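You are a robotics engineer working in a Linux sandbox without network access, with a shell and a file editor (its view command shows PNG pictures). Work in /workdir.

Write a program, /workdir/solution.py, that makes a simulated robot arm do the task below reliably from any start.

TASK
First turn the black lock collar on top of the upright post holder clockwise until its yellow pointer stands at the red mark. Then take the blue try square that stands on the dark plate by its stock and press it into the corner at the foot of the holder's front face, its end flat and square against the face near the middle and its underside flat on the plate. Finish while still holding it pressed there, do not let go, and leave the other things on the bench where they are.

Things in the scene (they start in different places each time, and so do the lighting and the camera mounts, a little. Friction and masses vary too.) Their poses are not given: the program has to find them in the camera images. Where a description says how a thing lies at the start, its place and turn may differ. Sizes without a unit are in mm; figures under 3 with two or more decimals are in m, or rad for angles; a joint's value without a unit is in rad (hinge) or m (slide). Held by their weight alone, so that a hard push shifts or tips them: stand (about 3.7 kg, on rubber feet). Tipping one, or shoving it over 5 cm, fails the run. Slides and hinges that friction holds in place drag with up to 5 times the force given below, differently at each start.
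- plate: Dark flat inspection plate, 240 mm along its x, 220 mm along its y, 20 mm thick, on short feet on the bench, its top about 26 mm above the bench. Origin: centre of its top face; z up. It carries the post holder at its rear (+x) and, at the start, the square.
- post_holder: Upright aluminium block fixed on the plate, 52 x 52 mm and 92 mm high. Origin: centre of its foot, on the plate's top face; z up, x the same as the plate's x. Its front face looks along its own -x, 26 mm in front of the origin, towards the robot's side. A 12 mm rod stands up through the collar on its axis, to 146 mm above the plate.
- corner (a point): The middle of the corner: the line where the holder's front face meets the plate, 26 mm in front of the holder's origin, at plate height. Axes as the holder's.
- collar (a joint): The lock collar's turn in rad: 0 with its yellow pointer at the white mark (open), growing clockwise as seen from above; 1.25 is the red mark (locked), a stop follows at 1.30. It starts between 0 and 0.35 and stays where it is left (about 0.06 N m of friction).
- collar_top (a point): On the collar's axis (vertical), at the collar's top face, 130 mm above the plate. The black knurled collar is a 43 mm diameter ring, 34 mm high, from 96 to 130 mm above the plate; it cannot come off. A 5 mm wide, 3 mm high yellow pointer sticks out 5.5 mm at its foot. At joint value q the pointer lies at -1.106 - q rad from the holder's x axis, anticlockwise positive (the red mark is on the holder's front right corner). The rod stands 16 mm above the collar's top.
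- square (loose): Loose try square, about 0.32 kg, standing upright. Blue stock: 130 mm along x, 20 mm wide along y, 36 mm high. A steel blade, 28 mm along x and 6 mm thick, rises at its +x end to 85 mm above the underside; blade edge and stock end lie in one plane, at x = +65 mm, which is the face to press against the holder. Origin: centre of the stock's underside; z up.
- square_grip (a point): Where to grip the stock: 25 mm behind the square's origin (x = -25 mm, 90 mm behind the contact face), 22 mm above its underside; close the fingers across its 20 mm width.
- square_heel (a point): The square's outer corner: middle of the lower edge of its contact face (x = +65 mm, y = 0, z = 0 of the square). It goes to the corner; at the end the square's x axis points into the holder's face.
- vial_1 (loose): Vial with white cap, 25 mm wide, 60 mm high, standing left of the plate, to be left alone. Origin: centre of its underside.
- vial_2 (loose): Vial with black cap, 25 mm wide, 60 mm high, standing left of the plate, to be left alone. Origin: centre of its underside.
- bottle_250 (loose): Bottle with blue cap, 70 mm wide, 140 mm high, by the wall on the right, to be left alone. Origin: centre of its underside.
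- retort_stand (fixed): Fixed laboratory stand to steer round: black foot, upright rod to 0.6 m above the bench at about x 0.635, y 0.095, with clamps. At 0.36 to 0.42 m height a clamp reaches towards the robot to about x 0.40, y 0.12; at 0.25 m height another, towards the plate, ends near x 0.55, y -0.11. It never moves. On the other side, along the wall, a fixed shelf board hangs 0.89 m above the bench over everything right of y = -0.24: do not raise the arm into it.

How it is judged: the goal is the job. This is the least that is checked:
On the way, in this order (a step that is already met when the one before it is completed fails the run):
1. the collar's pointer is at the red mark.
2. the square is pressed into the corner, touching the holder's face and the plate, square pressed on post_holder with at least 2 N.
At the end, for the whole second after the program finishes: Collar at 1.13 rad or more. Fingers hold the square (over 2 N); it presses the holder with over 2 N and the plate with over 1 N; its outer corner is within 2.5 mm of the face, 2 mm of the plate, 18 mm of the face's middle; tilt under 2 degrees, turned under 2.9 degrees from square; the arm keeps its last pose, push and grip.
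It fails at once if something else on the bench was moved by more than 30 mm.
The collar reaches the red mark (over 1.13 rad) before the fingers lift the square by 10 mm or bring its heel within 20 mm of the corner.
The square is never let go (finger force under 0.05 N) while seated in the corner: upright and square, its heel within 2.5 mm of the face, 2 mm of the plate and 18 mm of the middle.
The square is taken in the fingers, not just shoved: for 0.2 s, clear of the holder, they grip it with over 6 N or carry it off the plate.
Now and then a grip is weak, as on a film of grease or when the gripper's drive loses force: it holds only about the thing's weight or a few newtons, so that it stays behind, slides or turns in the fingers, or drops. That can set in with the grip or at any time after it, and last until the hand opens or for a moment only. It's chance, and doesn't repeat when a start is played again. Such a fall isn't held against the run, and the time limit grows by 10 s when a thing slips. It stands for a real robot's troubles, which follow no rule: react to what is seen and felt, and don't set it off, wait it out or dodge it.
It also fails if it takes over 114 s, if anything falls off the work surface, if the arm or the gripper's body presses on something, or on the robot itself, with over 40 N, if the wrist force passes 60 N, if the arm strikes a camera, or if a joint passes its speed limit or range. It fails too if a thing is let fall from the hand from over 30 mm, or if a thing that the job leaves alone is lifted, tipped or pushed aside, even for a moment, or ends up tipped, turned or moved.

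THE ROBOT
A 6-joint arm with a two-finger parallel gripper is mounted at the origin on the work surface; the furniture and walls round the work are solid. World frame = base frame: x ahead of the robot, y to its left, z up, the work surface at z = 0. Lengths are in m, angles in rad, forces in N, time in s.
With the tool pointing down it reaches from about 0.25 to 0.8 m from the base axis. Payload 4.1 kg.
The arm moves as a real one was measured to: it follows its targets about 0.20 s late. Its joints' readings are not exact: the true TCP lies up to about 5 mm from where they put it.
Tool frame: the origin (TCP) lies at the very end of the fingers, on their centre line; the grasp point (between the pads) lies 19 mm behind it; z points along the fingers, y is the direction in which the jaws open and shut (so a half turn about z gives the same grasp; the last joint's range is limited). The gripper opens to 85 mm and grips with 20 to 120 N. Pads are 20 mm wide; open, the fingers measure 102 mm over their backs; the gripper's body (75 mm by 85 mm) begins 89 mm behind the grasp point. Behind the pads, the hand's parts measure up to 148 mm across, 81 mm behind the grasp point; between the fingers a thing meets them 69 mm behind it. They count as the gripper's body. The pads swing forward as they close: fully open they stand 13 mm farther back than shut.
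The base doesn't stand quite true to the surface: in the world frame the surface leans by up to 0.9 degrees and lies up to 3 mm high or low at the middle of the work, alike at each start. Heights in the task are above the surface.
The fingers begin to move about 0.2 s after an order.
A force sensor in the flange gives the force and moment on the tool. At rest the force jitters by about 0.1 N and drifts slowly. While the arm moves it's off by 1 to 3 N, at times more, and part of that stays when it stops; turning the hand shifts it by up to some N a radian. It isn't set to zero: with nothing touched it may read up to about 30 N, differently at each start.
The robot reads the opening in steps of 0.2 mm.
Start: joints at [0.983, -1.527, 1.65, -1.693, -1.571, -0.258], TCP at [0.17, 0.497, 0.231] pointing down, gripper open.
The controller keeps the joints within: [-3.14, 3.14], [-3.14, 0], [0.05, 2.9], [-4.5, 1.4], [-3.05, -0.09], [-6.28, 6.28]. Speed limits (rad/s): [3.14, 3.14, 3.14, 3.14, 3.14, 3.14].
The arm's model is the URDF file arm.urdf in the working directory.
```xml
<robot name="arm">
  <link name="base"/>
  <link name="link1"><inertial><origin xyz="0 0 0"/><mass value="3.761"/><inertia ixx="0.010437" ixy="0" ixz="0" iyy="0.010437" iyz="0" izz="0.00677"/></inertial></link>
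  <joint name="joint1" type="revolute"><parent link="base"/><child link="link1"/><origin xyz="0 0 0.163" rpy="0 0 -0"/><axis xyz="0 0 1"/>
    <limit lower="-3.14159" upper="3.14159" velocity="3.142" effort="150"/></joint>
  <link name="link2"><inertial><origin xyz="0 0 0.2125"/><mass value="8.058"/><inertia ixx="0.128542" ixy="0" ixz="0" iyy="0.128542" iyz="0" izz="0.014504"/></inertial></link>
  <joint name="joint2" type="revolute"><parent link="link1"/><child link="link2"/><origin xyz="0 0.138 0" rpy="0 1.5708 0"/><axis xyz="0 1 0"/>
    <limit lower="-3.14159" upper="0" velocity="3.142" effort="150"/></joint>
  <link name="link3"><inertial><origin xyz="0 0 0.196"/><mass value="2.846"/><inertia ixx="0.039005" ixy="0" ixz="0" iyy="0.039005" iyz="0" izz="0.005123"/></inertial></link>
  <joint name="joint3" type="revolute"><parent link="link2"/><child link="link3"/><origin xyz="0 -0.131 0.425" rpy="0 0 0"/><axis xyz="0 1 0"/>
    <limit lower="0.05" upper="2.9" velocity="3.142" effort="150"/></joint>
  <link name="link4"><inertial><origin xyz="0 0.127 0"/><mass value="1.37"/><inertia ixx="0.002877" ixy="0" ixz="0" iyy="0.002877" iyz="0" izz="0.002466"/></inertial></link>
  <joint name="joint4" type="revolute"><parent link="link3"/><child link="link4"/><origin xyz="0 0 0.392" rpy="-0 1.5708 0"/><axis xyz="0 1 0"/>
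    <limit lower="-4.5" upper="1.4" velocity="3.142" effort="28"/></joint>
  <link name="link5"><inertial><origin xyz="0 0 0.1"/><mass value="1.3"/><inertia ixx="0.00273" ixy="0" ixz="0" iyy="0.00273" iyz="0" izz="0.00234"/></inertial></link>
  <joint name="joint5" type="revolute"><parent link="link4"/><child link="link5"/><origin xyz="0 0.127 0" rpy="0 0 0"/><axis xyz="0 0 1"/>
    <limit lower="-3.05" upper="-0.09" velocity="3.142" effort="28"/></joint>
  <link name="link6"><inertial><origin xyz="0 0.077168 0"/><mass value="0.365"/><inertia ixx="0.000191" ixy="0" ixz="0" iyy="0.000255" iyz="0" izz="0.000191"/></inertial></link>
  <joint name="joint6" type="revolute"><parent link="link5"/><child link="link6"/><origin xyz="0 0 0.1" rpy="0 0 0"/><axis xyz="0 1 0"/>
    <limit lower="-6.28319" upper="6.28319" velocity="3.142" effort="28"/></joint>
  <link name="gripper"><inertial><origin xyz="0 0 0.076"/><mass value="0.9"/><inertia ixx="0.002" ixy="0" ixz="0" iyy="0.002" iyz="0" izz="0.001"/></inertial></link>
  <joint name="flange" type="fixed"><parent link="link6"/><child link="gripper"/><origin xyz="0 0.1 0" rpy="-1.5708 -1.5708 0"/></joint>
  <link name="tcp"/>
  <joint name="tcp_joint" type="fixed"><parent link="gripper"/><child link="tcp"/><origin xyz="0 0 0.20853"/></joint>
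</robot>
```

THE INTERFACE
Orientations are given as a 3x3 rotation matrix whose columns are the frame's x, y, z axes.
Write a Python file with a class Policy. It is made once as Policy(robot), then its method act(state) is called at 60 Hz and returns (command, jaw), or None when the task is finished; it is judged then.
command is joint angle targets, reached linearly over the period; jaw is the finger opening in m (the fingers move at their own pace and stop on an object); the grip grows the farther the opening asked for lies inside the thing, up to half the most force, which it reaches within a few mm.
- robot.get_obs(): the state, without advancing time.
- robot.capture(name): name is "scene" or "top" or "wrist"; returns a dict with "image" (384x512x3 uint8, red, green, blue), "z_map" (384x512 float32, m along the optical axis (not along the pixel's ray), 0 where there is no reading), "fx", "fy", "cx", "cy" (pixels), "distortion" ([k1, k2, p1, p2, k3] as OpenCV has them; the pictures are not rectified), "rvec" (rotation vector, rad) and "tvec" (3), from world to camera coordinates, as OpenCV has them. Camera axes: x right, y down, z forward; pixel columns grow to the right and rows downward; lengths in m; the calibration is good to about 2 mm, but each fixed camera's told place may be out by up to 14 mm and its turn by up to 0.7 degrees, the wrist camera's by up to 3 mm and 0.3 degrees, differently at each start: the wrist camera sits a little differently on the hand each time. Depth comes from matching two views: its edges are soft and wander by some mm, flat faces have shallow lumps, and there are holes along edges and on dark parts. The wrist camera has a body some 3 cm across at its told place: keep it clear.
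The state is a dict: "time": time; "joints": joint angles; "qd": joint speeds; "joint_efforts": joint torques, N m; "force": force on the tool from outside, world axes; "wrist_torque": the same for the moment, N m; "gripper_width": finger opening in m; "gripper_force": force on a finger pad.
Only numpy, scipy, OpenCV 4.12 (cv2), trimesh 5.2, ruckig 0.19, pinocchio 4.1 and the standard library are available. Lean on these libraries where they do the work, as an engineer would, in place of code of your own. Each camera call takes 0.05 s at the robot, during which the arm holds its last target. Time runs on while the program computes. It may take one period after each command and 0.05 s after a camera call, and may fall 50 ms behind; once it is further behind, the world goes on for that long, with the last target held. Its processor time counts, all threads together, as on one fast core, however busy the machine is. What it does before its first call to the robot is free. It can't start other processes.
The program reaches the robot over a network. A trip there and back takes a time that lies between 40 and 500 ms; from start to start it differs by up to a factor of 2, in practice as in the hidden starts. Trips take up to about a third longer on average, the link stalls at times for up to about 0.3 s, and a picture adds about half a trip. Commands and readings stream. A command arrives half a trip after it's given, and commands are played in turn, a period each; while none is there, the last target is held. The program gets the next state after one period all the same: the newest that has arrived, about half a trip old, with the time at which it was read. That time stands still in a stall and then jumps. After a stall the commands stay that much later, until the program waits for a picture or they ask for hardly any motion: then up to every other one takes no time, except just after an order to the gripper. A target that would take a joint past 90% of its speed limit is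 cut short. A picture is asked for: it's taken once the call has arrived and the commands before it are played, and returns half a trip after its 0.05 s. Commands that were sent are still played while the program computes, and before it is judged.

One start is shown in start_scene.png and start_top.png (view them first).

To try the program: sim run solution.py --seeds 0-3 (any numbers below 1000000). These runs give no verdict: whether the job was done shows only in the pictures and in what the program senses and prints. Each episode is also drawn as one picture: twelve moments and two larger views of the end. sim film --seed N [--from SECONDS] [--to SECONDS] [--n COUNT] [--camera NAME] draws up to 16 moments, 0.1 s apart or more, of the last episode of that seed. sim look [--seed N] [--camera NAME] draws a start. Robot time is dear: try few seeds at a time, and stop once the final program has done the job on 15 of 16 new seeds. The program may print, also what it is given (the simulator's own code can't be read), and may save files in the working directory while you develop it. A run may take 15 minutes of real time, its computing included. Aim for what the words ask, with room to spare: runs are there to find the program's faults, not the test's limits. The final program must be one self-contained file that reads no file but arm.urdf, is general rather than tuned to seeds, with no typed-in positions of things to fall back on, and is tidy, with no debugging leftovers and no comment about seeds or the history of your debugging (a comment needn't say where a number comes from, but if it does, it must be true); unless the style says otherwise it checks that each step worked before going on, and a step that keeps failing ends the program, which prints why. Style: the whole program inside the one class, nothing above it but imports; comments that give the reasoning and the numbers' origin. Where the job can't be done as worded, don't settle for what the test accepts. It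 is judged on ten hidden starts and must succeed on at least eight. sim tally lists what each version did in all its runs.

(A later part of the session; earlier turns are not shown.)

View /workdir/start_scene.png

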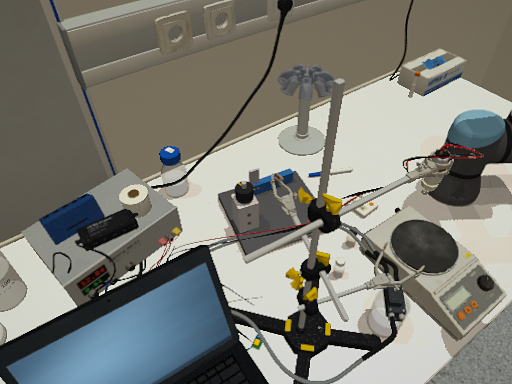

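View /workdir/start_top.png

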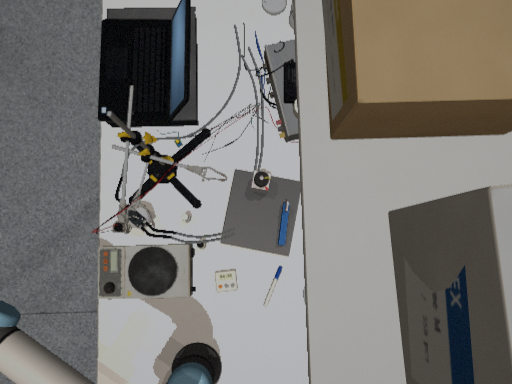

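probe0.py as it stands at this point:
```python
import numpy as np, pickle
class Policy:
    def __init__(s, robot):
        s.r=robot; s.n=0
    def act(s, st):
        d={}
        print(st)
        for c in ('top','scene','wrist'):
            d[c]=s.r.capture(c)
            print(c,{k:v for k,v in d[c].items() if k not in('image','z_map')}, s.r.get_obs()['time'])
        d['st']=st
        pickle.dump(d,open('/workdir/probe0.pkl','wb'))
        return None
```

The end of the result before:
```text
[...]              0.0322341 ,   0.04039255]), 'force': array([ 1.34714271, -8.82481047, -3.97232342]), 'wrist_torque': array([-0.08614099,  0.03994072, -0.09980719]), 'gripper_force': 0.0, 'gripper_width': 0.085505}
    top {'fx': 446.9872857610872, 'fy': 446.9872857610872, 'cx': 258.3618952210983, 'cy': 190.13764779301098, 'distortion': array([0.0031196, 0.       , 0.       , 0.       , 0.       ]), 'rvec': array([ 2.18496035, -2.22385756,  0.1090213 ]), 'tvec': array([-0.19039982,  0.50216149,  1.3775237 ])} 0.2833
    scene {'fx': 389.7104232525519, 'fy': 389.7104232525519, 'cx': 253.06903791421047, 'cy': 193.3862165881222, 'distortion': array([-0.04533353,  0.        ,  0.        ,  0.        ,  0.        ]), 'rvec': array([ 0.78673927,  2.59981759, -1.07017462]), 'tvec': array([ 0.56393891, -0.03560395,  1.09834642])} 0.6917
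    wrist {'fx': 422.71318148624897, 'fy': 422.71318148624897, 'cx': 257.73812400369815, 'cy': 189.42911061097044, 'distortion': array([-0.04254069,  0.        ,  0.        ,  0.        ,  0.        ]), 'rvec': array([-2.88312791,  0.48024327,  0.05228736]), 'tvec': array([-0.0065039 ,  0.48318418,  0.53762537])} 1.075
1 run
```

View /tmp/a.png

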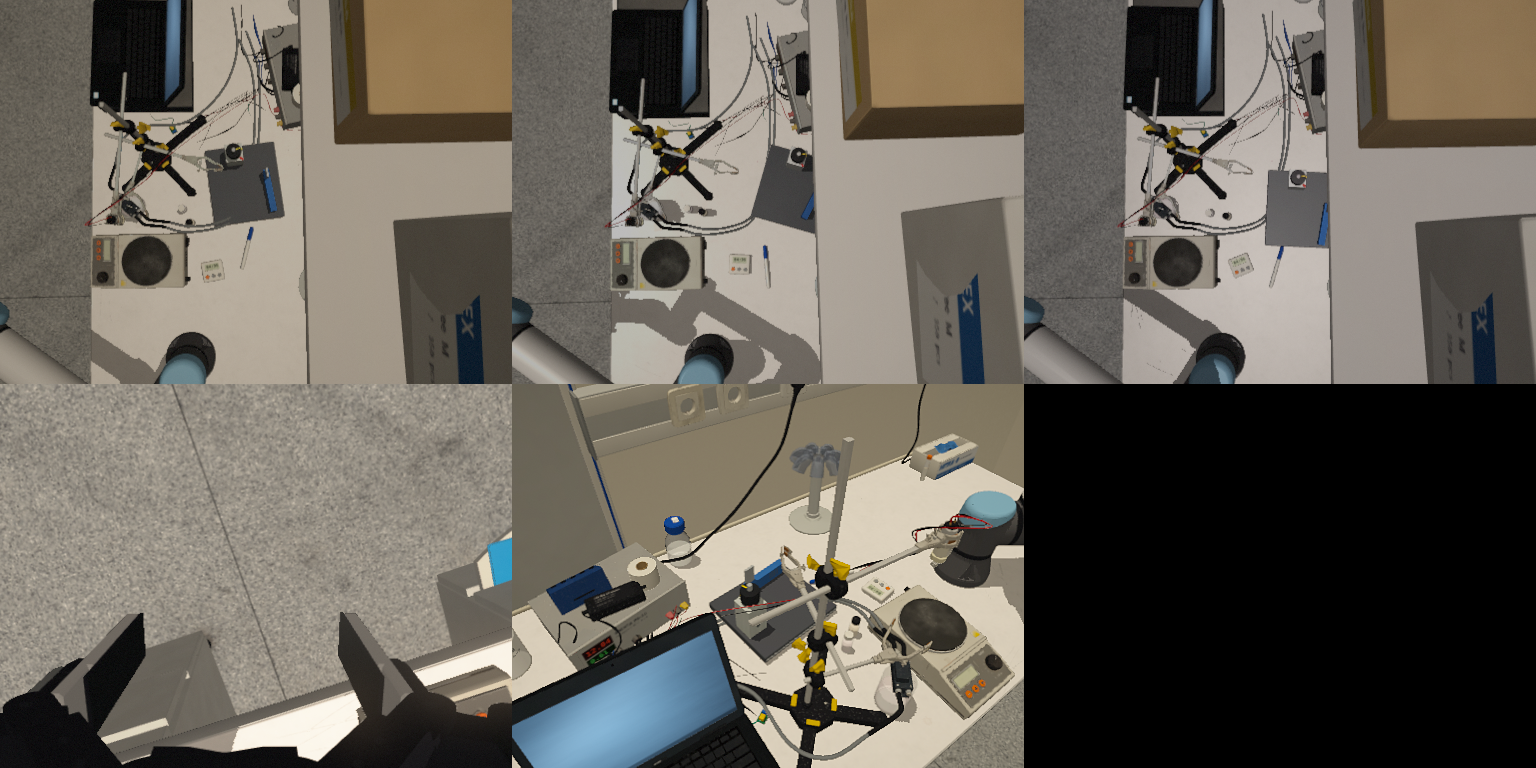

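```bash
cd /workdir; for s in $(seq 4 23); do sim look --seed $s --camera top >/dev/null; done; ls pics; python -c "
import cv2,numpy as np
ims=[cv2.resize(cv2.imread(f'pics/look_{i}.png')[110:290,160:340],None,fx=2,fy=2) for i in range(6,26)]
cv2.imwrite('/tmp/a.png',np.vstack([np.hstack(ims[i*5:i*5+5]) for i in range(4)]))"
cat > /tmp/lib.py <<'E'
import numpy as np, cv2, pinocchio as pin, pickle
model=pin.buildModelFromUrdf('/workdir/arm.urdf'); data=model.createData(); fid=model.getFrameId('tcp')
def fk(q):
    pin.framesForwardKinematics(model,data,np.array(q,float)); return data.oMf[fid].homogeneous.copy()
def camT(c):
    R=cv2.Rodrigues(np.array(c['rvec']))[0];T=np.eye(4);T[:3,:3]=R.T;T[:3,3]=-R.T@np.array(c['tvec']);return T
def K(c): return np.array([[c['fx'],0,c['cx']],[0,c['fy'],c['cy']],[0,0,1]])
def cloud(c):
    u,v=np.meshgrid(np.arange(512.),np.arange(384.))
    n=cv2.undistortPoints(np.stack([u,v],-1).reshape(-1,1,2),K(c),np.array(c['distortion'])).reshape(384,512,2)
    z=c['z_map'];P=np.dstack([n*z[...,None],z]);T=camT(c)
    return P@T[:3,:3].T+T[:3,3], z>0
E
cd /tmp; python -c "
from lib import *
np.set_printoptions(precision=4,suppress=True)
d=pickle.load(open('/workdir/probe0.pkl','rb'))
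T=fk(d['st']['joints']);print(T)
print(np.linalg.inv(T)@camT(d['wrist']))
print(camT(d['top']),camT(d['scene']))
Ps=[];Cs=[]
for n in ('top','scene'):
    P,ok=cloud(d[n]);Ps.append(P[ok]);Cs.append(d[n]['image'][ok])
P=np.vstack(Ps);C=np.vstack(Cs)
m=(P[:,2]<0.8)&(P[:,2]>-0.03)&(P[:,0]>-0.2)&(P[:,0]<1)&(P[:,1]>-0.6)&(P[:,1]<0.6);P=P[m];C=C[m]
o=np.argsort(P[:,2]);P=P[o];C=C[o]
im=np.zeros((960,960,3),np.uint8);h=im.copy()
col=cv2.applyColorMap(np.clip(P[:,2]/0.6*255,0,255).astype(np.uint8)[:,None],cv2.COLORMAP_TURBO)[:,0]
for p,c,k in zip(P,C,col):
    u=int((0.6-p[1])*800);v=int((1-p[0])*800)
    im[v:v+3,u:u+3]=c[::-1];h[v:v+3,u:u+3]=k
for I in (im,h):
  for x in np.arange(-0.2,1,0.1):
    v=int((1-x)*800);I[v:v+1,::4]=255;cv2.putText(I,'%.1f'%x,(0,v),0,0.4,(0,255,0))
  for y in np.arange(-0.5,0.6,0.1):
    u=int((0.6-y)*800);I[::4,u]=255;cv2.putText(I,'%.1f'%y,(u,12),0,0.4,(0,255,0))
cv2.imwrite('/tmp/b.png',np.hstack([im,h]))
"
```

View /tmp/a.png

View /tmp/b.png

```text
look_1.png
look_10.png
look_11.png
look_12.png
look_13.png
look_14.png
look_15.png
look_16.png
look_17.png
look_18.png
look_19.png
look_2.png
look_20.png
look_21.png
look_22.png
look_23.png
look_24.png
look_25.png
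look_3.png
look_4.png
look_5.png
look_6.png
look_7.png
look_8.png
look_9.png
[[ 0.3239  0.9461 -0.0001  0.17  ]
 [ 0.9461 -0.3239 -0.0001  0.4967]
 [-0.0001 -0.     -1.      0.2311]
 [ 0.      0.      0.      1.    ]]
[[-0.0002 -0.9757 -0.2193  0.0643]
 [ 1.     -0.0004  0.0007  0.0063]
 [-0.0007 -0.2193  0.9757 -0.1874]
 [ 0.      0.      0.      1.    ]]
[[-0.0187 -0.9977  0.0647  0.4084]
 [-0.9993  0.0165 -0.0344 -0.1512]
 [ 0.0332 -0.0653 -0.9973  1.4129]
 [ 0.      0.      0.      1.    ]] [[-0.832   0.3933 -0.3913  0.913 ]
 [ 0.5548  0.5911 -0.5855  0.3512]
 [ 0.001  -0.7042 -0.71    0.7542]
 [ 0.      0.      0.      1.    ]]
```

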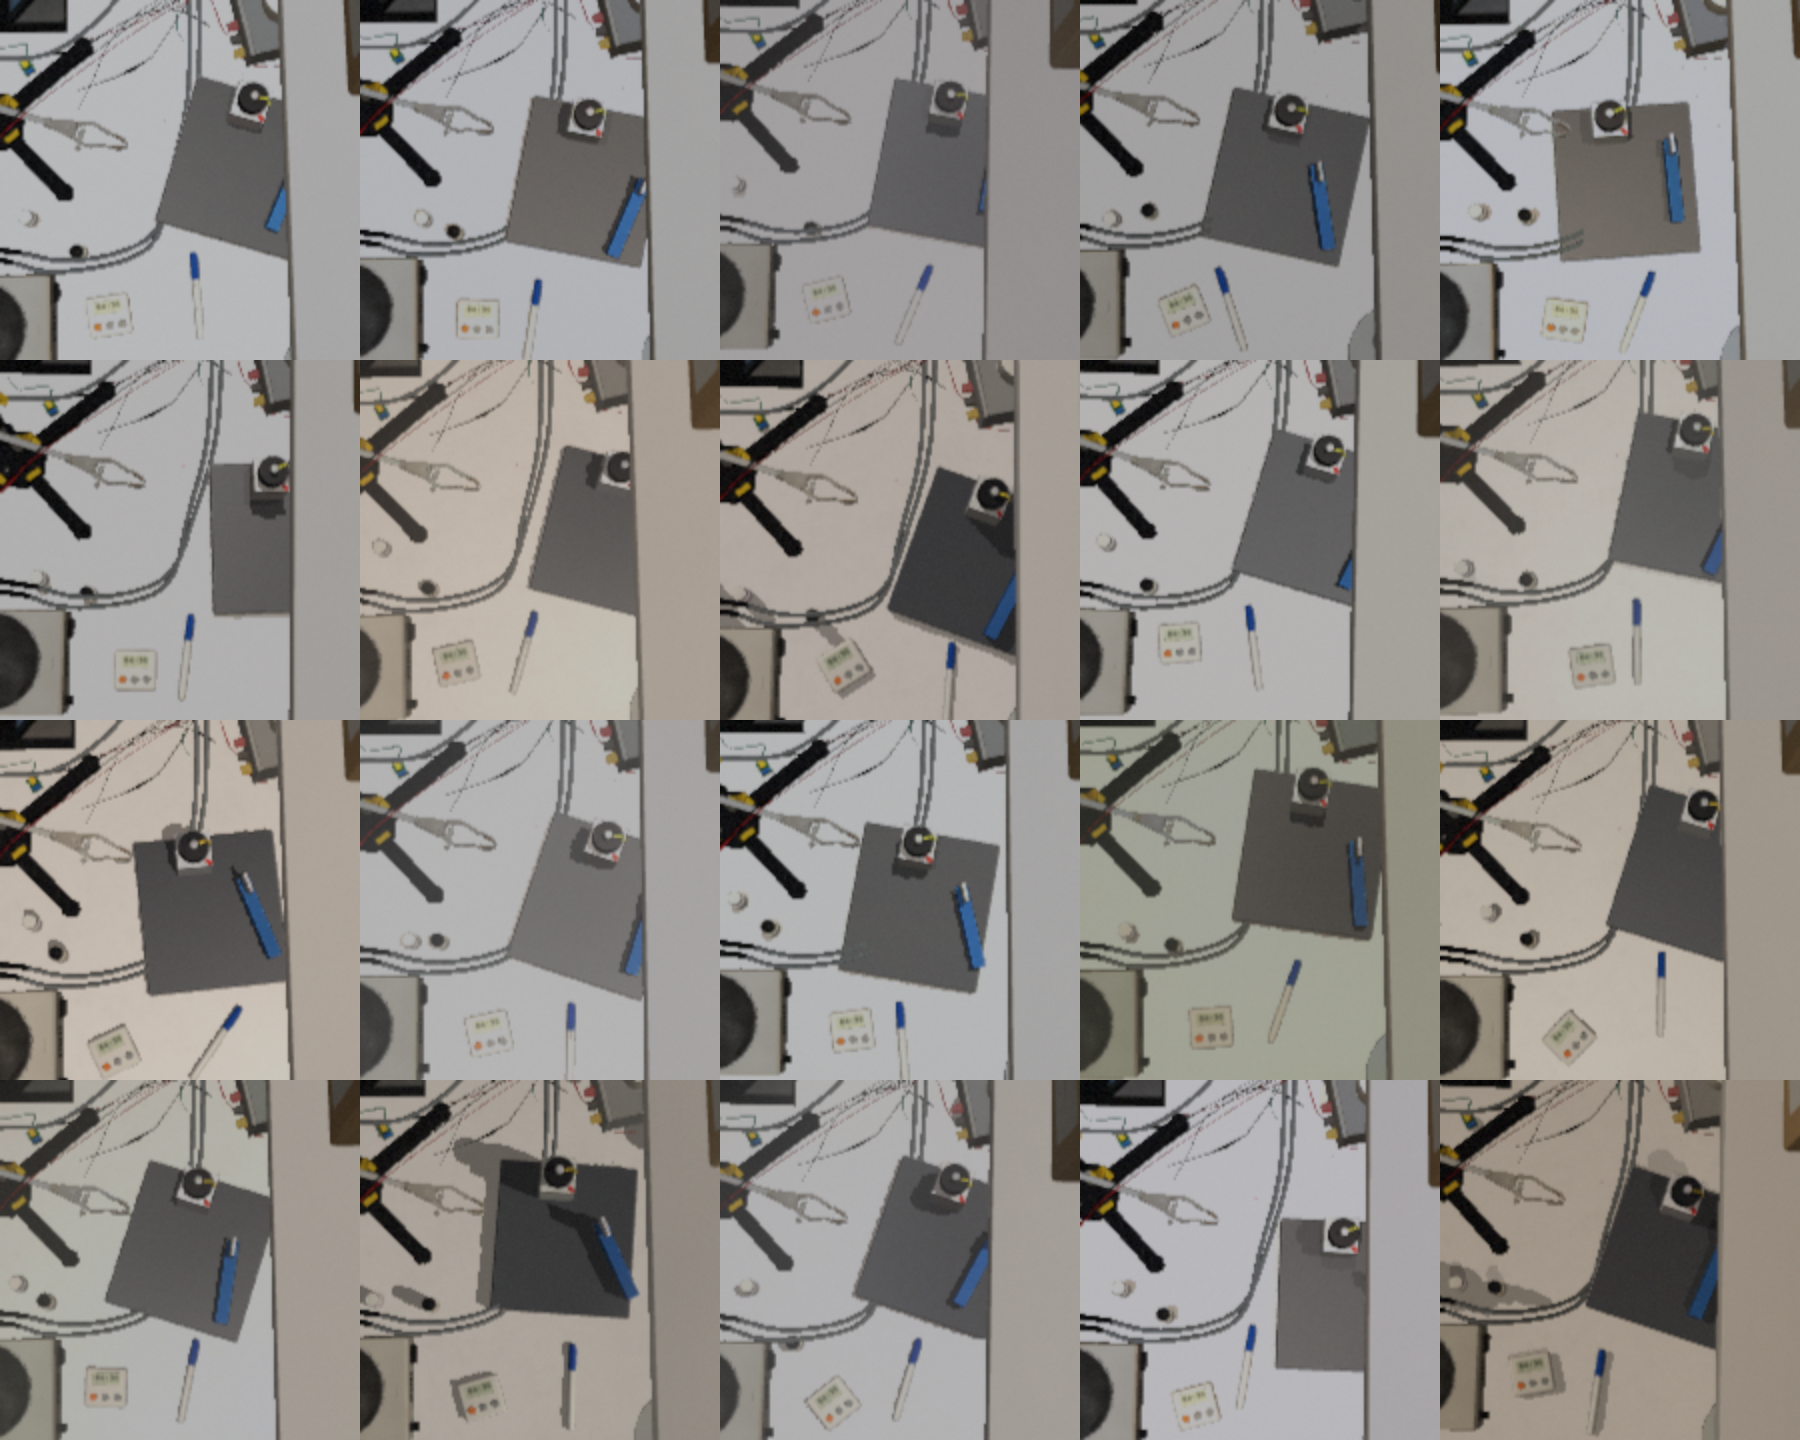

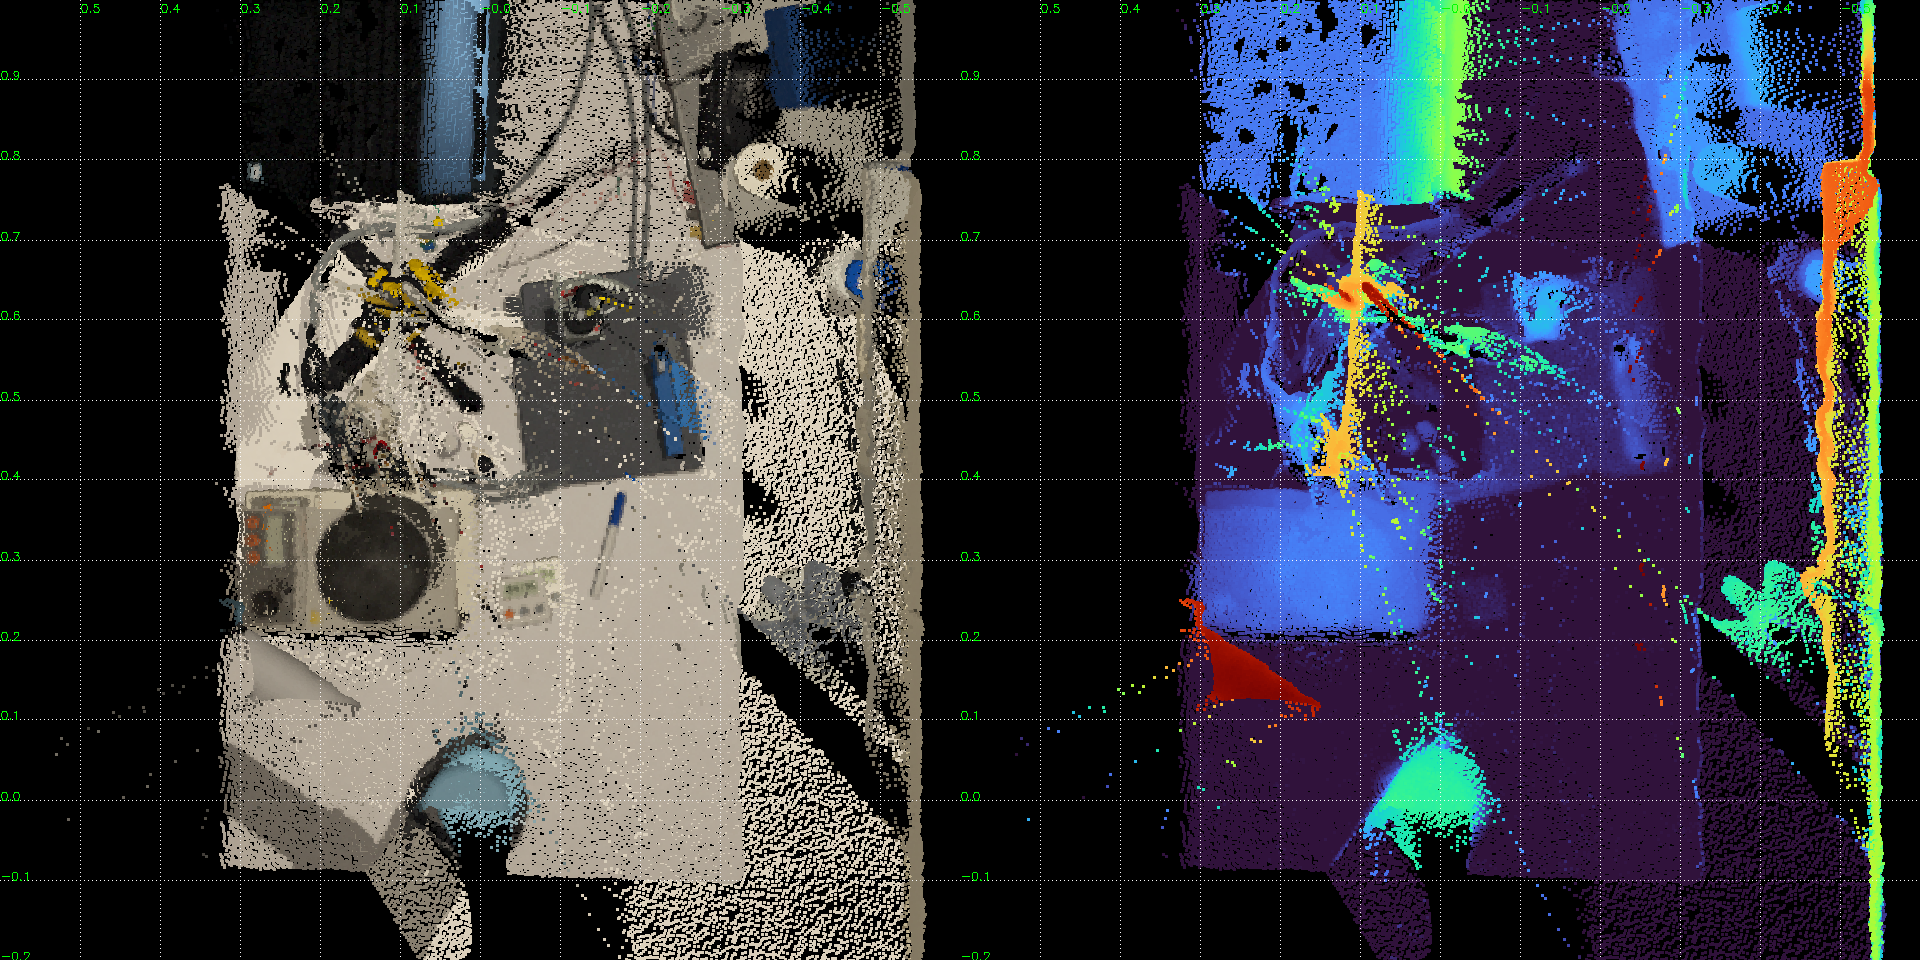

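```bash
mkdir -p /workdir/dev && cd /workdir && cat > dev/probe1.py <<'E'
import numpy as np, pickle, cv2, pinocchio as pin, time
from scipy.spatial.transform import Rotation as Rot
class Policy:
    def __init__(s, robot):
        s.r=robot; s.m=pin.buildModelFromUrdf('arm.urdf'); s.d=s.m.createData(); s.f=s.m.getFrameId('tcp')
        s.g=None; s.shots=[]; s.log=[]; s.jaw=0.085
    def fk(s,q):
        pin.framesForwardKinematics(s.m,s.d,q); return s.d.oMf[s.f].homogeneous.copy()
    def ik(s,T,q):
        q=q.copy()
        for _ in range(40):
            e=pin.log6(pin.SE3(np.linalg.inv(s.fk(q))@T)).vector
            if np.abs(e).max()<1e-7: break
            dq=np.linalg.solve(pin.computeFrameJacobian(s.m,s.d,q,s.f),e); q+=dq*min(1,0.4/np.abs(dq).max())
        return q
    def pose(s,p,yaw,tilt=0):
        T=np.eye(4);T[:3,:3]=(Rot.from_euler('z',yaw)*Rot.from_euler('y',-tilt)*Rot.from_euler('x',np.pi)).as_matrix();T[:3,3]=p;return T
    def jm(s,q1,dur):
        q0=s.q.copy();n=int(dur*60)
        for i in range(1,n+1):
            u=i/n;s.q=q0+(q1-q0)*(10*u**3-15*u**4+6*u**5);yield
    def wait(s,t):
        for _ in range(int(t*60)): yield
    def shot(s,n='wrist'):
        yield from s.wait(0.6)
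        c=s.r.capture(n);c['q']=s.q.copy();c['st']=s.r.get_obs();c['name']=n;s.shots.append(c)
    def go(s,p,yaw,tilt=0,dur=1.5):
        yield from s.jm(s.ik(s.pose(p,yaw,tilt),s.q),dur)
    def run(s):
        s.q=np.array(s.st['joints'])
        yield from s.shot('top')
        yield from s.go([0.3*np.cos(1.1),0.3*np.sin(1.1),0.33],1.1,0,1.6)
        q=s.q.copy();q[0]-=1.55
        yield from s.jm(q,2.0)
        yield from s.go([0.50,-0.20,0.33],0)
        yield from s.shot()
        yield from s.go([0.52,-0.08,0.33],0)
        yield from s.shot()
        yield from s.go([0.50,-0.14,0.31],0,0.4)
        yield from s.shot()
        yield from s.go([0.56,-0.16,0.31],0.7,0.3)
        yield from s.shot()
        yield from s.go([0.61,-0.13,0.31],-0.5,0)
        yield from s.shot()
        yield from s.go([0.61,-0.13,0.31],-1.7,0)
        yield from s.shot()
        yield from s.go([0.46,-0.24,0.31],0,0.3)
        yield from s.go([0.46,-0.24,0.15],0,0.3)
        yield from s.shot()
        s.jaw=0.05
        yield from s.wait(0.5)
        yield from s.shot()
        s.jaw=0.02
        yield from s.wait(0.5)
        yield from s.shot()
        pickle.dump((s.shots,s.log),open('/workdir/dev/probe1.pkl','wb'))
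    def act(s, st):
        s.st=st
        if s.g is None: s.g=s.run()
        try: next(s.g)
        except StopIteration: return None
        s.log.append((st,s.q.copy(),s.jaw))
        return s.q,s.jaw
E
sim run dev/probe1.py --seeds 1; cd /tmp; python -c "
from lib import *
S,L=pickle.load(open('/workdir/dev/probe1.pkl','rb'))
ims=[c['image'][...,::-1] for c in S[1:]]
cv2.imwrite('/tmp/a.png',np.vstack([np.hstack(ims[i*3:i*3+3]) for i in range(3)]))
ims=[]
for c in S[1:]:
    P,ok=cloud(c);h=cv2.applyColorMap(np.clip((P[...,2]+0.01)/0.3*255,0,255).astype(np.uint8),cv2.COLORMAP_TURBO);h[~ok]=0;ims.append(h)
cv2.imwrite('/tmp/b.png',np.vstack([np.hstack(ims[i*3:i*3+3]) for i in range(3)]))
"; ls /workdir/pics
```

View /tmp/a.png

View /tmp/b.png

```text
seed 1: ran (28.16 s, 0.07 s of it while the program computed)
  peaks (forces smoothed over 0.04 s; joint_speed as a share of its limit): {'wrist_N': 0.83, 'joint_speed': 0.81}
seed 1 drawn, picture: /workdir/pics/film_2_1.png
1 run
film_2_1.png
look_1.png
look_10.png
look_11.png
look_12.png
look_13.png
look_14.png
look_15.png
look_16.png
look_17.png
look_18.png
look_19.png
look_2.png
look_20.png
look_21.png
look_22.png
look_23.png
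look_24.png
look_25.png
look_3.png
look_4.png
look_5.png
look_6.png
look_7.png
look_8.png
look_9.png
```

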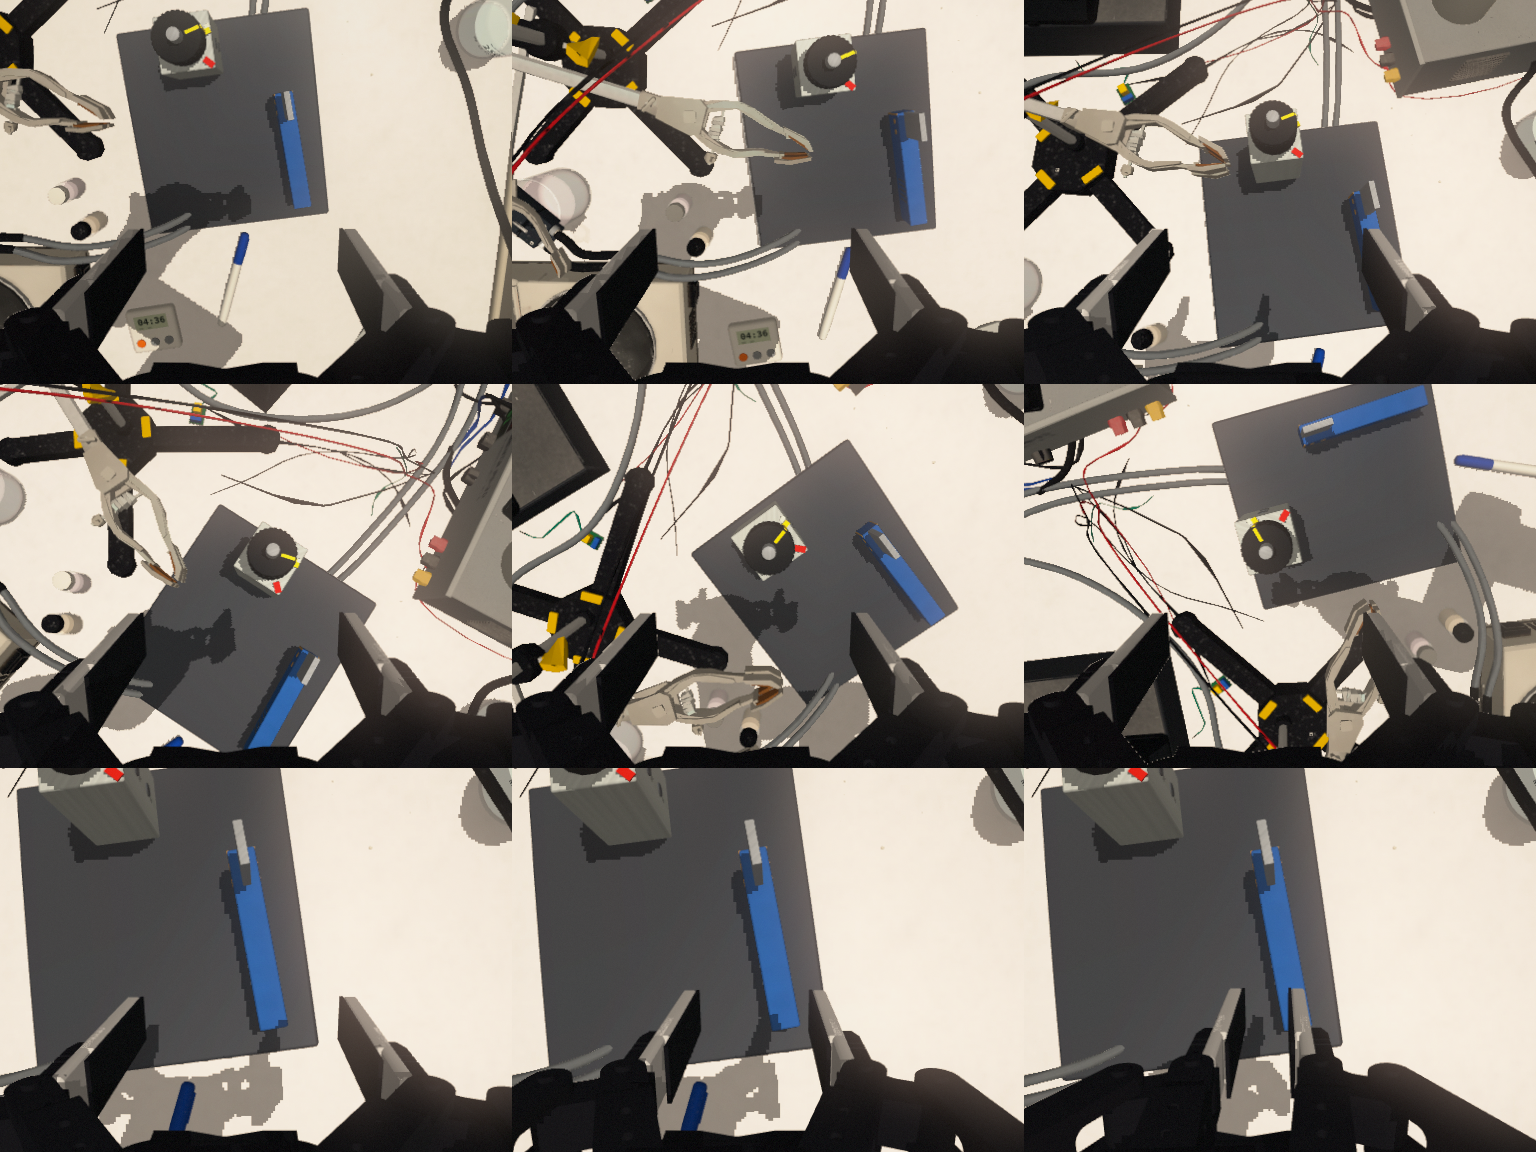

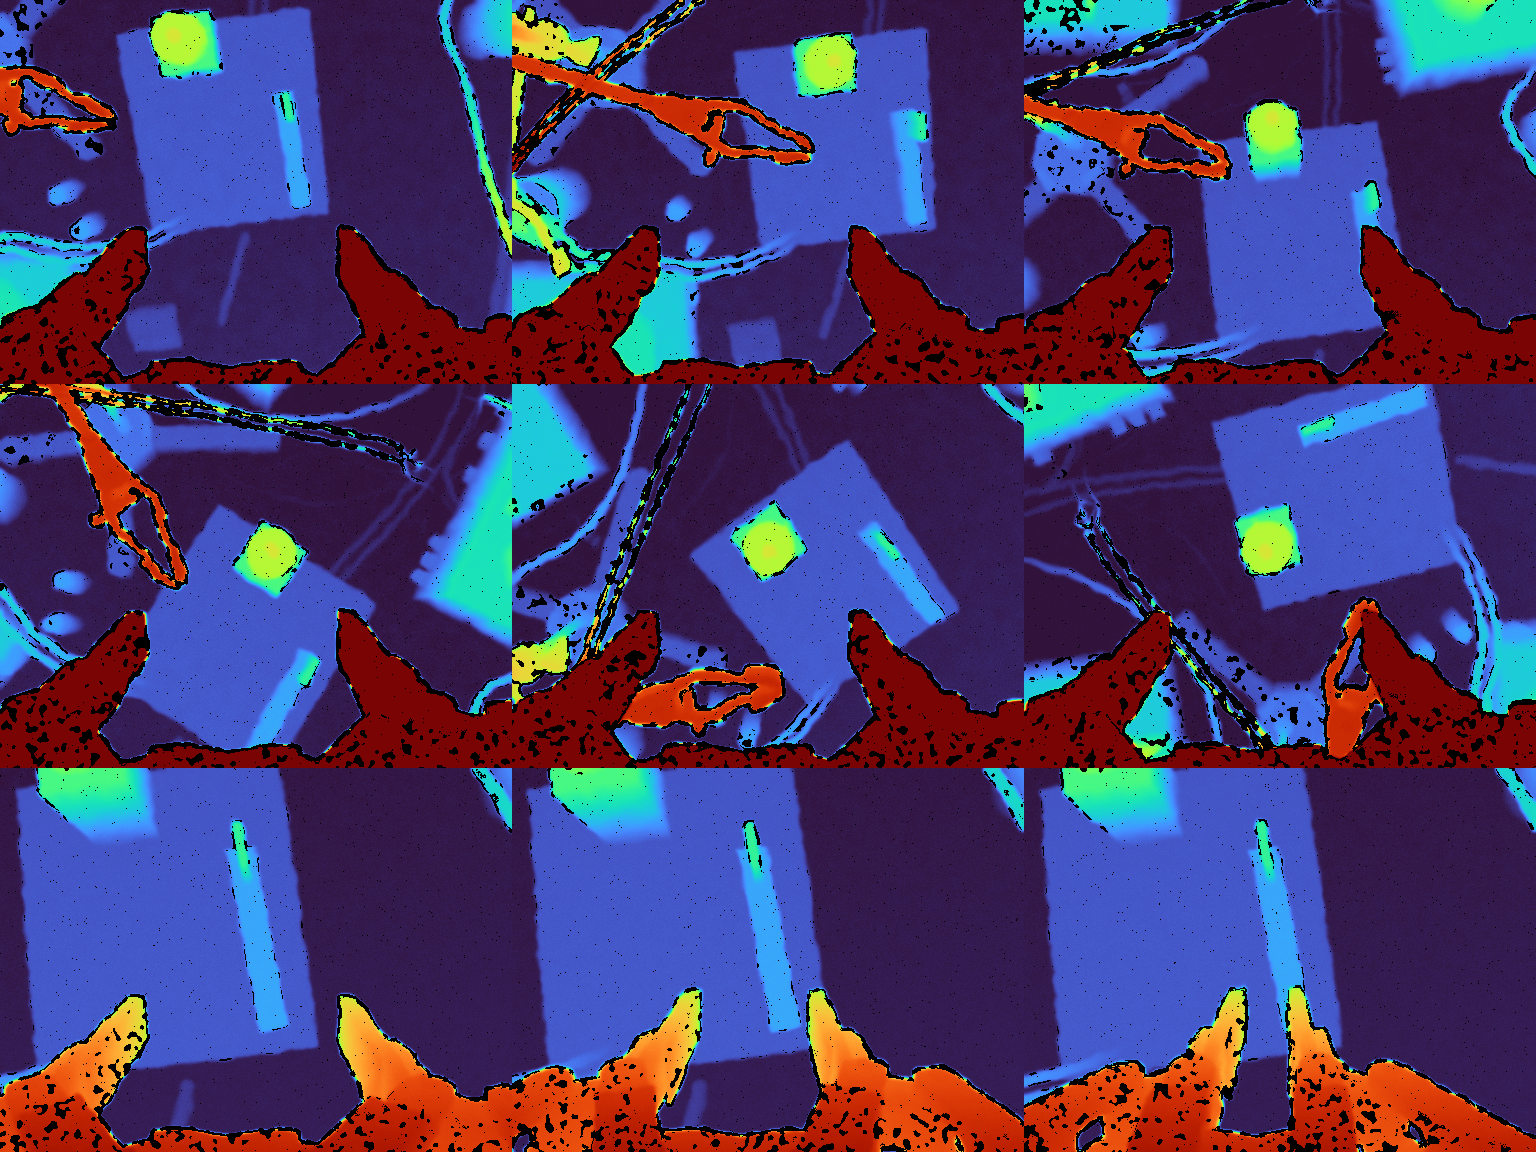

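```bash
cd /tmp; cat > m.py <<'E'
from lib import *
np.set_printoptions(precision=4,suppress=True,linewidth=150)
S,L=pickle.load(open('/workdir/dev/probe1.pkl','rb'))
Ps=[];Cs=[]
for c in S[1:8]:
    P,ok=cloud(c); z=c['z_map']
    g=cv2.morphologyEx(z,cv2.MORPH_GRADIENT,np.ones((3,3)))
    ok&=(g<0.008)&(z>0.215)
    Ps.append(P[ok]);Cs.append(c['image'][ok])
    T=fk(c['st']['joints']); print(np.round((np.linalg.inv(T)@camT(c))[:3,3],5), c['st']['joints']-c['q'], c['st']['force'],c['st']['gripper_width'])
P=np.vstack(Ps);C=np.vstack(Cs)
o=np.argsort(P[:,2]);P=P[o];C=C[o]
s=1400
h=np.zeros((700,1000,3),np.uint8);im=h.copy();side=np.zeros((400,1000,3),np.uint8)
u=((0.2-P[:,1])*s).astype(int);v=((0.8-P[:,0])*s).astype(int);m=(u>=0)&(u<999)&(v>=0)&(v<699)
col=cv2.applyColorMap(np.clip(P[:,2]/0.3*255,0,255).astype(np.uint8)[:,None],cv2.COLORMAP_TURBO)[:,0]
h[v[m],u[m]]=col[m]
w=((0.28-P[:,2])*s).astype(int);m2=m&(w>=0)&(w<400);side[w[m2],u[m2]]=255
for x in np.arange(0.3,0.8,0.05):
    v=int((0.8-x)*s);h[v:v+1,::4]=255;cv2.putText(h,'%.2f'%x,(0,v),0,0.4,(0,255,0))
for y in np.arange(-0.5,0.2,0.05):
    u=int((0.2-y)*s);h[::4,u]=255;cv2.putText(h,'%.2f'%y,(u,12),0,0.4,(0,255,0))
for z in np.arange(0,0.28,0.02):
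    v=int((0.28-z)*s);side[v:v+1,::4]=255;cv2.putText(side,'%.2f'%z,(0,v),0,0.4,(0,255,0))
cv2.imwrite('/tmp/a.png',np.vstack([h,side]))
m=(P[:,2]>0.2)&(P[:,2]<0.3)&(P[:,0]>0.48)&(P[:,0]<0.65)&(P[:,1]>-0.2)
Q=P[m]
for y in np.arange(-0.13,0.06,0.01):
    k=Q[(Q[:,1]>y)&(Q[:,1]<y+0.01)]
    if len(k)>5: print(round(y,2),len(k),np.percentile(k[:,0],[1,99]),np.percentile(k[:,2],[1,99]))
t=np.array([l[0]['time'] for l in L]);q=np.array([l[0]['joints'] for l in L]);qc=np.array([l[1] for l in L]);F=np.array([l[0]['force'] for l in L])
for i in range(30,330,6): print(i,round(t[i],3),round(qc[i,0],4),round(q[i,0],4),F[i])
for c in S: print(c['st']['time'])
print([ (round(l[0]['time'],2),l[2],round(l[0]['gripper_width'],4)) for l in L[-140::4]])
E
python m.py
```

View /tmp/a.png

View /workdir/pics/film_2_1.png

```text
[ 0.0643  0.0064 -0.1874] [ 0. -0. -0.  0.  0.  0.] [-2.233  -8.5613 -3.6865] 0.085015
[ 0.0643  0.0063 -0.1873] [-0.     -0.     -0.0001 -0.     -0.     -0.    ] [-2.052  -9.3169 -3.785 ] 0.085015
[ 0.0644  0.0063 -0.1874] [-0.  0. -0.  0.  0. -0.] [-2.4008 -8.7106 -4.7285] 0.085015
[ 0.0644  0.0063 -0.1874] [-0.  0.  0.  0.  0.  0.] [-1.0469 -9.4005 -4.5208] 0.085015
[ 0.0644  0.0063 -0.1873] [-0.     -0.     -0.     -0.     -0.     -0.0001] [-3.7964 -7.7432 -3.7759] 0.085015
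[ 0.0643  0.0063 -0.1874] [-0.  0. -0. -0. -0. -0.] [-2.9982 -5.0206 -3.8974] 0.085015
[ 0.0644  0.0063 -0.1874] [-0.  0. -0.  0. -0.  0.] [-2.8979 -8.6795 -3.8564] 0.085015
-0.12 173 [0.5454 0.5579] [0.2457 0.2605]
-0.11 1006 [0.5433 0.5636] [0.2443 0.2607]
-0.1 614 [0.5437 0.5651] [0.2453 0.2604]
-0.09 338 [0.5478 0.5734] [0.249  0.2547]
-0.08 555 [0.5469 0.5812] [0.2501 0.2554]
-0.07 475 [0.5472 0.583 ] [0.2494 0.2555]
-0.06 2162 [0.5453 0.5821] [0.2493 0.2559]
-0.05 3106 [0.5464 0.5818] [0.2425 0.2594]
-0.04 2065 [0.5632 0.5843] [0.2444 0.2601]
-0.03 1552 [0.5677 0.5842] [0.2439 0.2589]
-0.02 726 [0.5717 0.585 ] [0.2529 0.2594]
-0.01 288 [0.5771 0.5863] [0.2502 0.2572]
-0.0 409 [0.5813 0.5896] [0.2489 0.2536]
0.01 425 [0.5843 0.5931] [0.2497 0.2565]
0.02 331 [0.5869 0.5964] [0.2503 0.2592]
0.03 116 [0.5924 0.5979] [0.25   0.2549]
0.04 127 [0.5952 0.6012] [0.2495 0.2531]
0.05 147 [0.5972 0.6055] [0.2495 0.2532]
30 0.358 0.9829 0.9829 [ 1.5634 -8.7727 -3.9149]
36 0.483 0.9829 0.9829 [ 1.3801 -8.9068 -3.9962]
42 1.025 0.9817 0.9829 [ 1.2125 -8.776  -4.1133]
48 1.125 0.976 0.9829 [ 1.4487 -8.7521 -4.0114]
54 1.225 0.9634 0.9829 [ 1.2855 -8.8969 -4.037 ]
60 1.325 0.9432 0.9827 [ 1.2051 -8.374  -3.8915]
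66 1.417 0.9156 0.9815 [ 1.5471 -8.3946 -4.1899]
72 1.525 0.8817 0.9765 [ 1.4716 -7.9706 -4.1838]
78 1.625 0.8435 0.9671 [ 0.9147 -7.0402 -5.0427]
84 1.725 0.8032 0.9515 [ 0.4497 -7.7902 -4.6578]
90 1.825 0.7633 0.9286 [ 1.7474 -6.8885 -3.1563]
96 1.917 0.7263 0.9017 [ 1.6888 -7.7062 -3.3614]
102 2.017 0.6943 0.8672 [ 1.176  -7.9821 -4.7204]
108 2.125 0.6691 0.8263 [ 0.9578 -6.7886 -3.8661]
114 2.225 0.6514 0.7873 [ 3.7555 -7.4688 -4.2364]
120 2.325 0.6413 0.7498 [ 1.8757 -8.667  -3.2893]
126 2.425 0.6374 0.7159 [ 1.1308 -9.5813 -3.7057]
132 2.525 0.637 0.6875 [ 0.7525 -8.1141 -2.902 ]
138 2.617 0.6341 0.6673 [ 1.7437 -8.7241 -2.7491]
144 2.725 0.6203 0.6512 [ 1.1671 -9.6444 -3.7159]
150 2.8 0.5891 0.6445 [ 0.9077 -8.7914 -3.5249]
156 2.917 0.537 0.6392 [ 0.8452 -8.6363 -4.0501]
162 3.017 0.4626 0.6348 [ 0.89   -8.4339 -4.1287]
168 3.117 0.3668 0.6251 [ 0.8071 -8.532  -3.8593]
174 3.225 0.2522 0.6004 [ 0.8749 -8.1028 -4.6465]
180 3.325 0.1225 0.559 [-0.5713 -7.7633 -4.5296]
186 3.425 -0.0175 0.4972 [ 1.2484 -7.6207 -3.6945]
192 3.525 -0.1623 0.4145 [-2.909  -7.7749 -4.6474]
198 3.617 -0.306 0.3215 [ 0.2212 -8.6155 -5.6156]
204 3.725 -0.4432 0.1933 [ 1.0053 -7.2491 -5.5706]
210 3.8 -0.5684 0.0956 [ 1.0808 -8.5273 -3.8111]
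216 3.925 -0.6771 -0.0774 [-2.8068 -8.3396 -6.7049]
222 4.025 -0.7659 -0.219 [-2.8902 -7.7906 -4.9085]
228 4.117 -0.8329 -0.3461 [-0.2701 -9.1948 -2.912 ]
234 4.208 -0.8778 -0.4663 [-0.714  -9.4029 -3.9723]
240 4.325 -0.9027 -0.6036 [-1.6612 -8.9425 -3.8476]
246 4.425 -0.912 -0.7026 [-2.4797 -9.9402 -2.6164]
252 4.525 -0.913 -0.7817 [-0.9023 -7.8411 -3.4894]
258 4.617 -0.9119 -0.8357 [-2.4951 -8.2267 -3.5916]
264 4.725 -0.9063 -0.8775 [-2.7408 -8.1777 -3.4956]
270 4.825 -0.8943 -0.8981 [-2.8052 -7.3841 -4.1688]
276 4.917 -0.8751 -0.9068 [-3.123 -7.511 -4.196]
282 5.0 -0.8493 -0.9094 [-3.5437 -7.7629 -3.8296]
288 5.125 -0.8184 -0.9059 [-3.4332 -7.4606 -3.7559]
294 5.225 -0.7842 -0.8963 [-3.7722 -6.3844 -4.1316]
300 5.308 -0.7492 -0.8833 [-4.6529 -7.3527 -4.1751]
306 5.408 -0.7159 -0.8617 [-4.8027 -8.1316 -5.3203]
312 5.517 -0.6864 -0.8319 [-4.0235 -7.5953 -2.7193]
318 5.617 -0.6627 -0.8004 [-4.0446 -7.0203 -3.9378]
324 5.725 -0.646 -0.7663 [-3.6328 -7.7858 -4.4921]
0.9167
7.0167
9.5583
12.0833
14.6
17.125
19.6417
23.65
25.1583
26.675
[(23.11, 0.085, 0.085), (23.18, 0.085, 0.085), (23.24, 0.05, 0.085), (23.72, 0.05, 0.085), (23.78, 0.05, 0.085), (23.84, 0.05, 0.085), (23.92, 0.05, 0.085), (23.98, 0.05, 0.085), (24.03, 0.05, 0.085), (24.12, 0.05, 0.0813), (24.18, 0.05, 0.0728), (24.24, 0.05, 0.063), (24.32, 0.05, 0.0517), (24.38, 0.05, 0.05), (24.43, 0.05, 0.05), (24.52, 0.05, 0.05), (24.58, 0.05, 0.05), (24.64, 0.05, 0.05), (24.72, 0.05, 0.05), (25.19, 0.02, 0.05), (25.26, 0.02, 0.05), (25.32, 0.02, 0.05), (25.39, 0.02, 0.05), (25.46, 0.02, 0.05), (25.52, 0.02, 0.05), (25.59, 0.02, 0.05), (25.66, 0.02, 0.0429), (25.72, 0.02, 0.0341), (25.79, 0.02, 0.0228), (25.86, 0.02, 0.0201), (25.92, 0.02, 0.0201), (25.99, 0.02, 0.0201), (26.06, 0.02, 0.0201), (26.12, 0.02, 0.0201), (26.19, 0.02, 0.0201)]
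```

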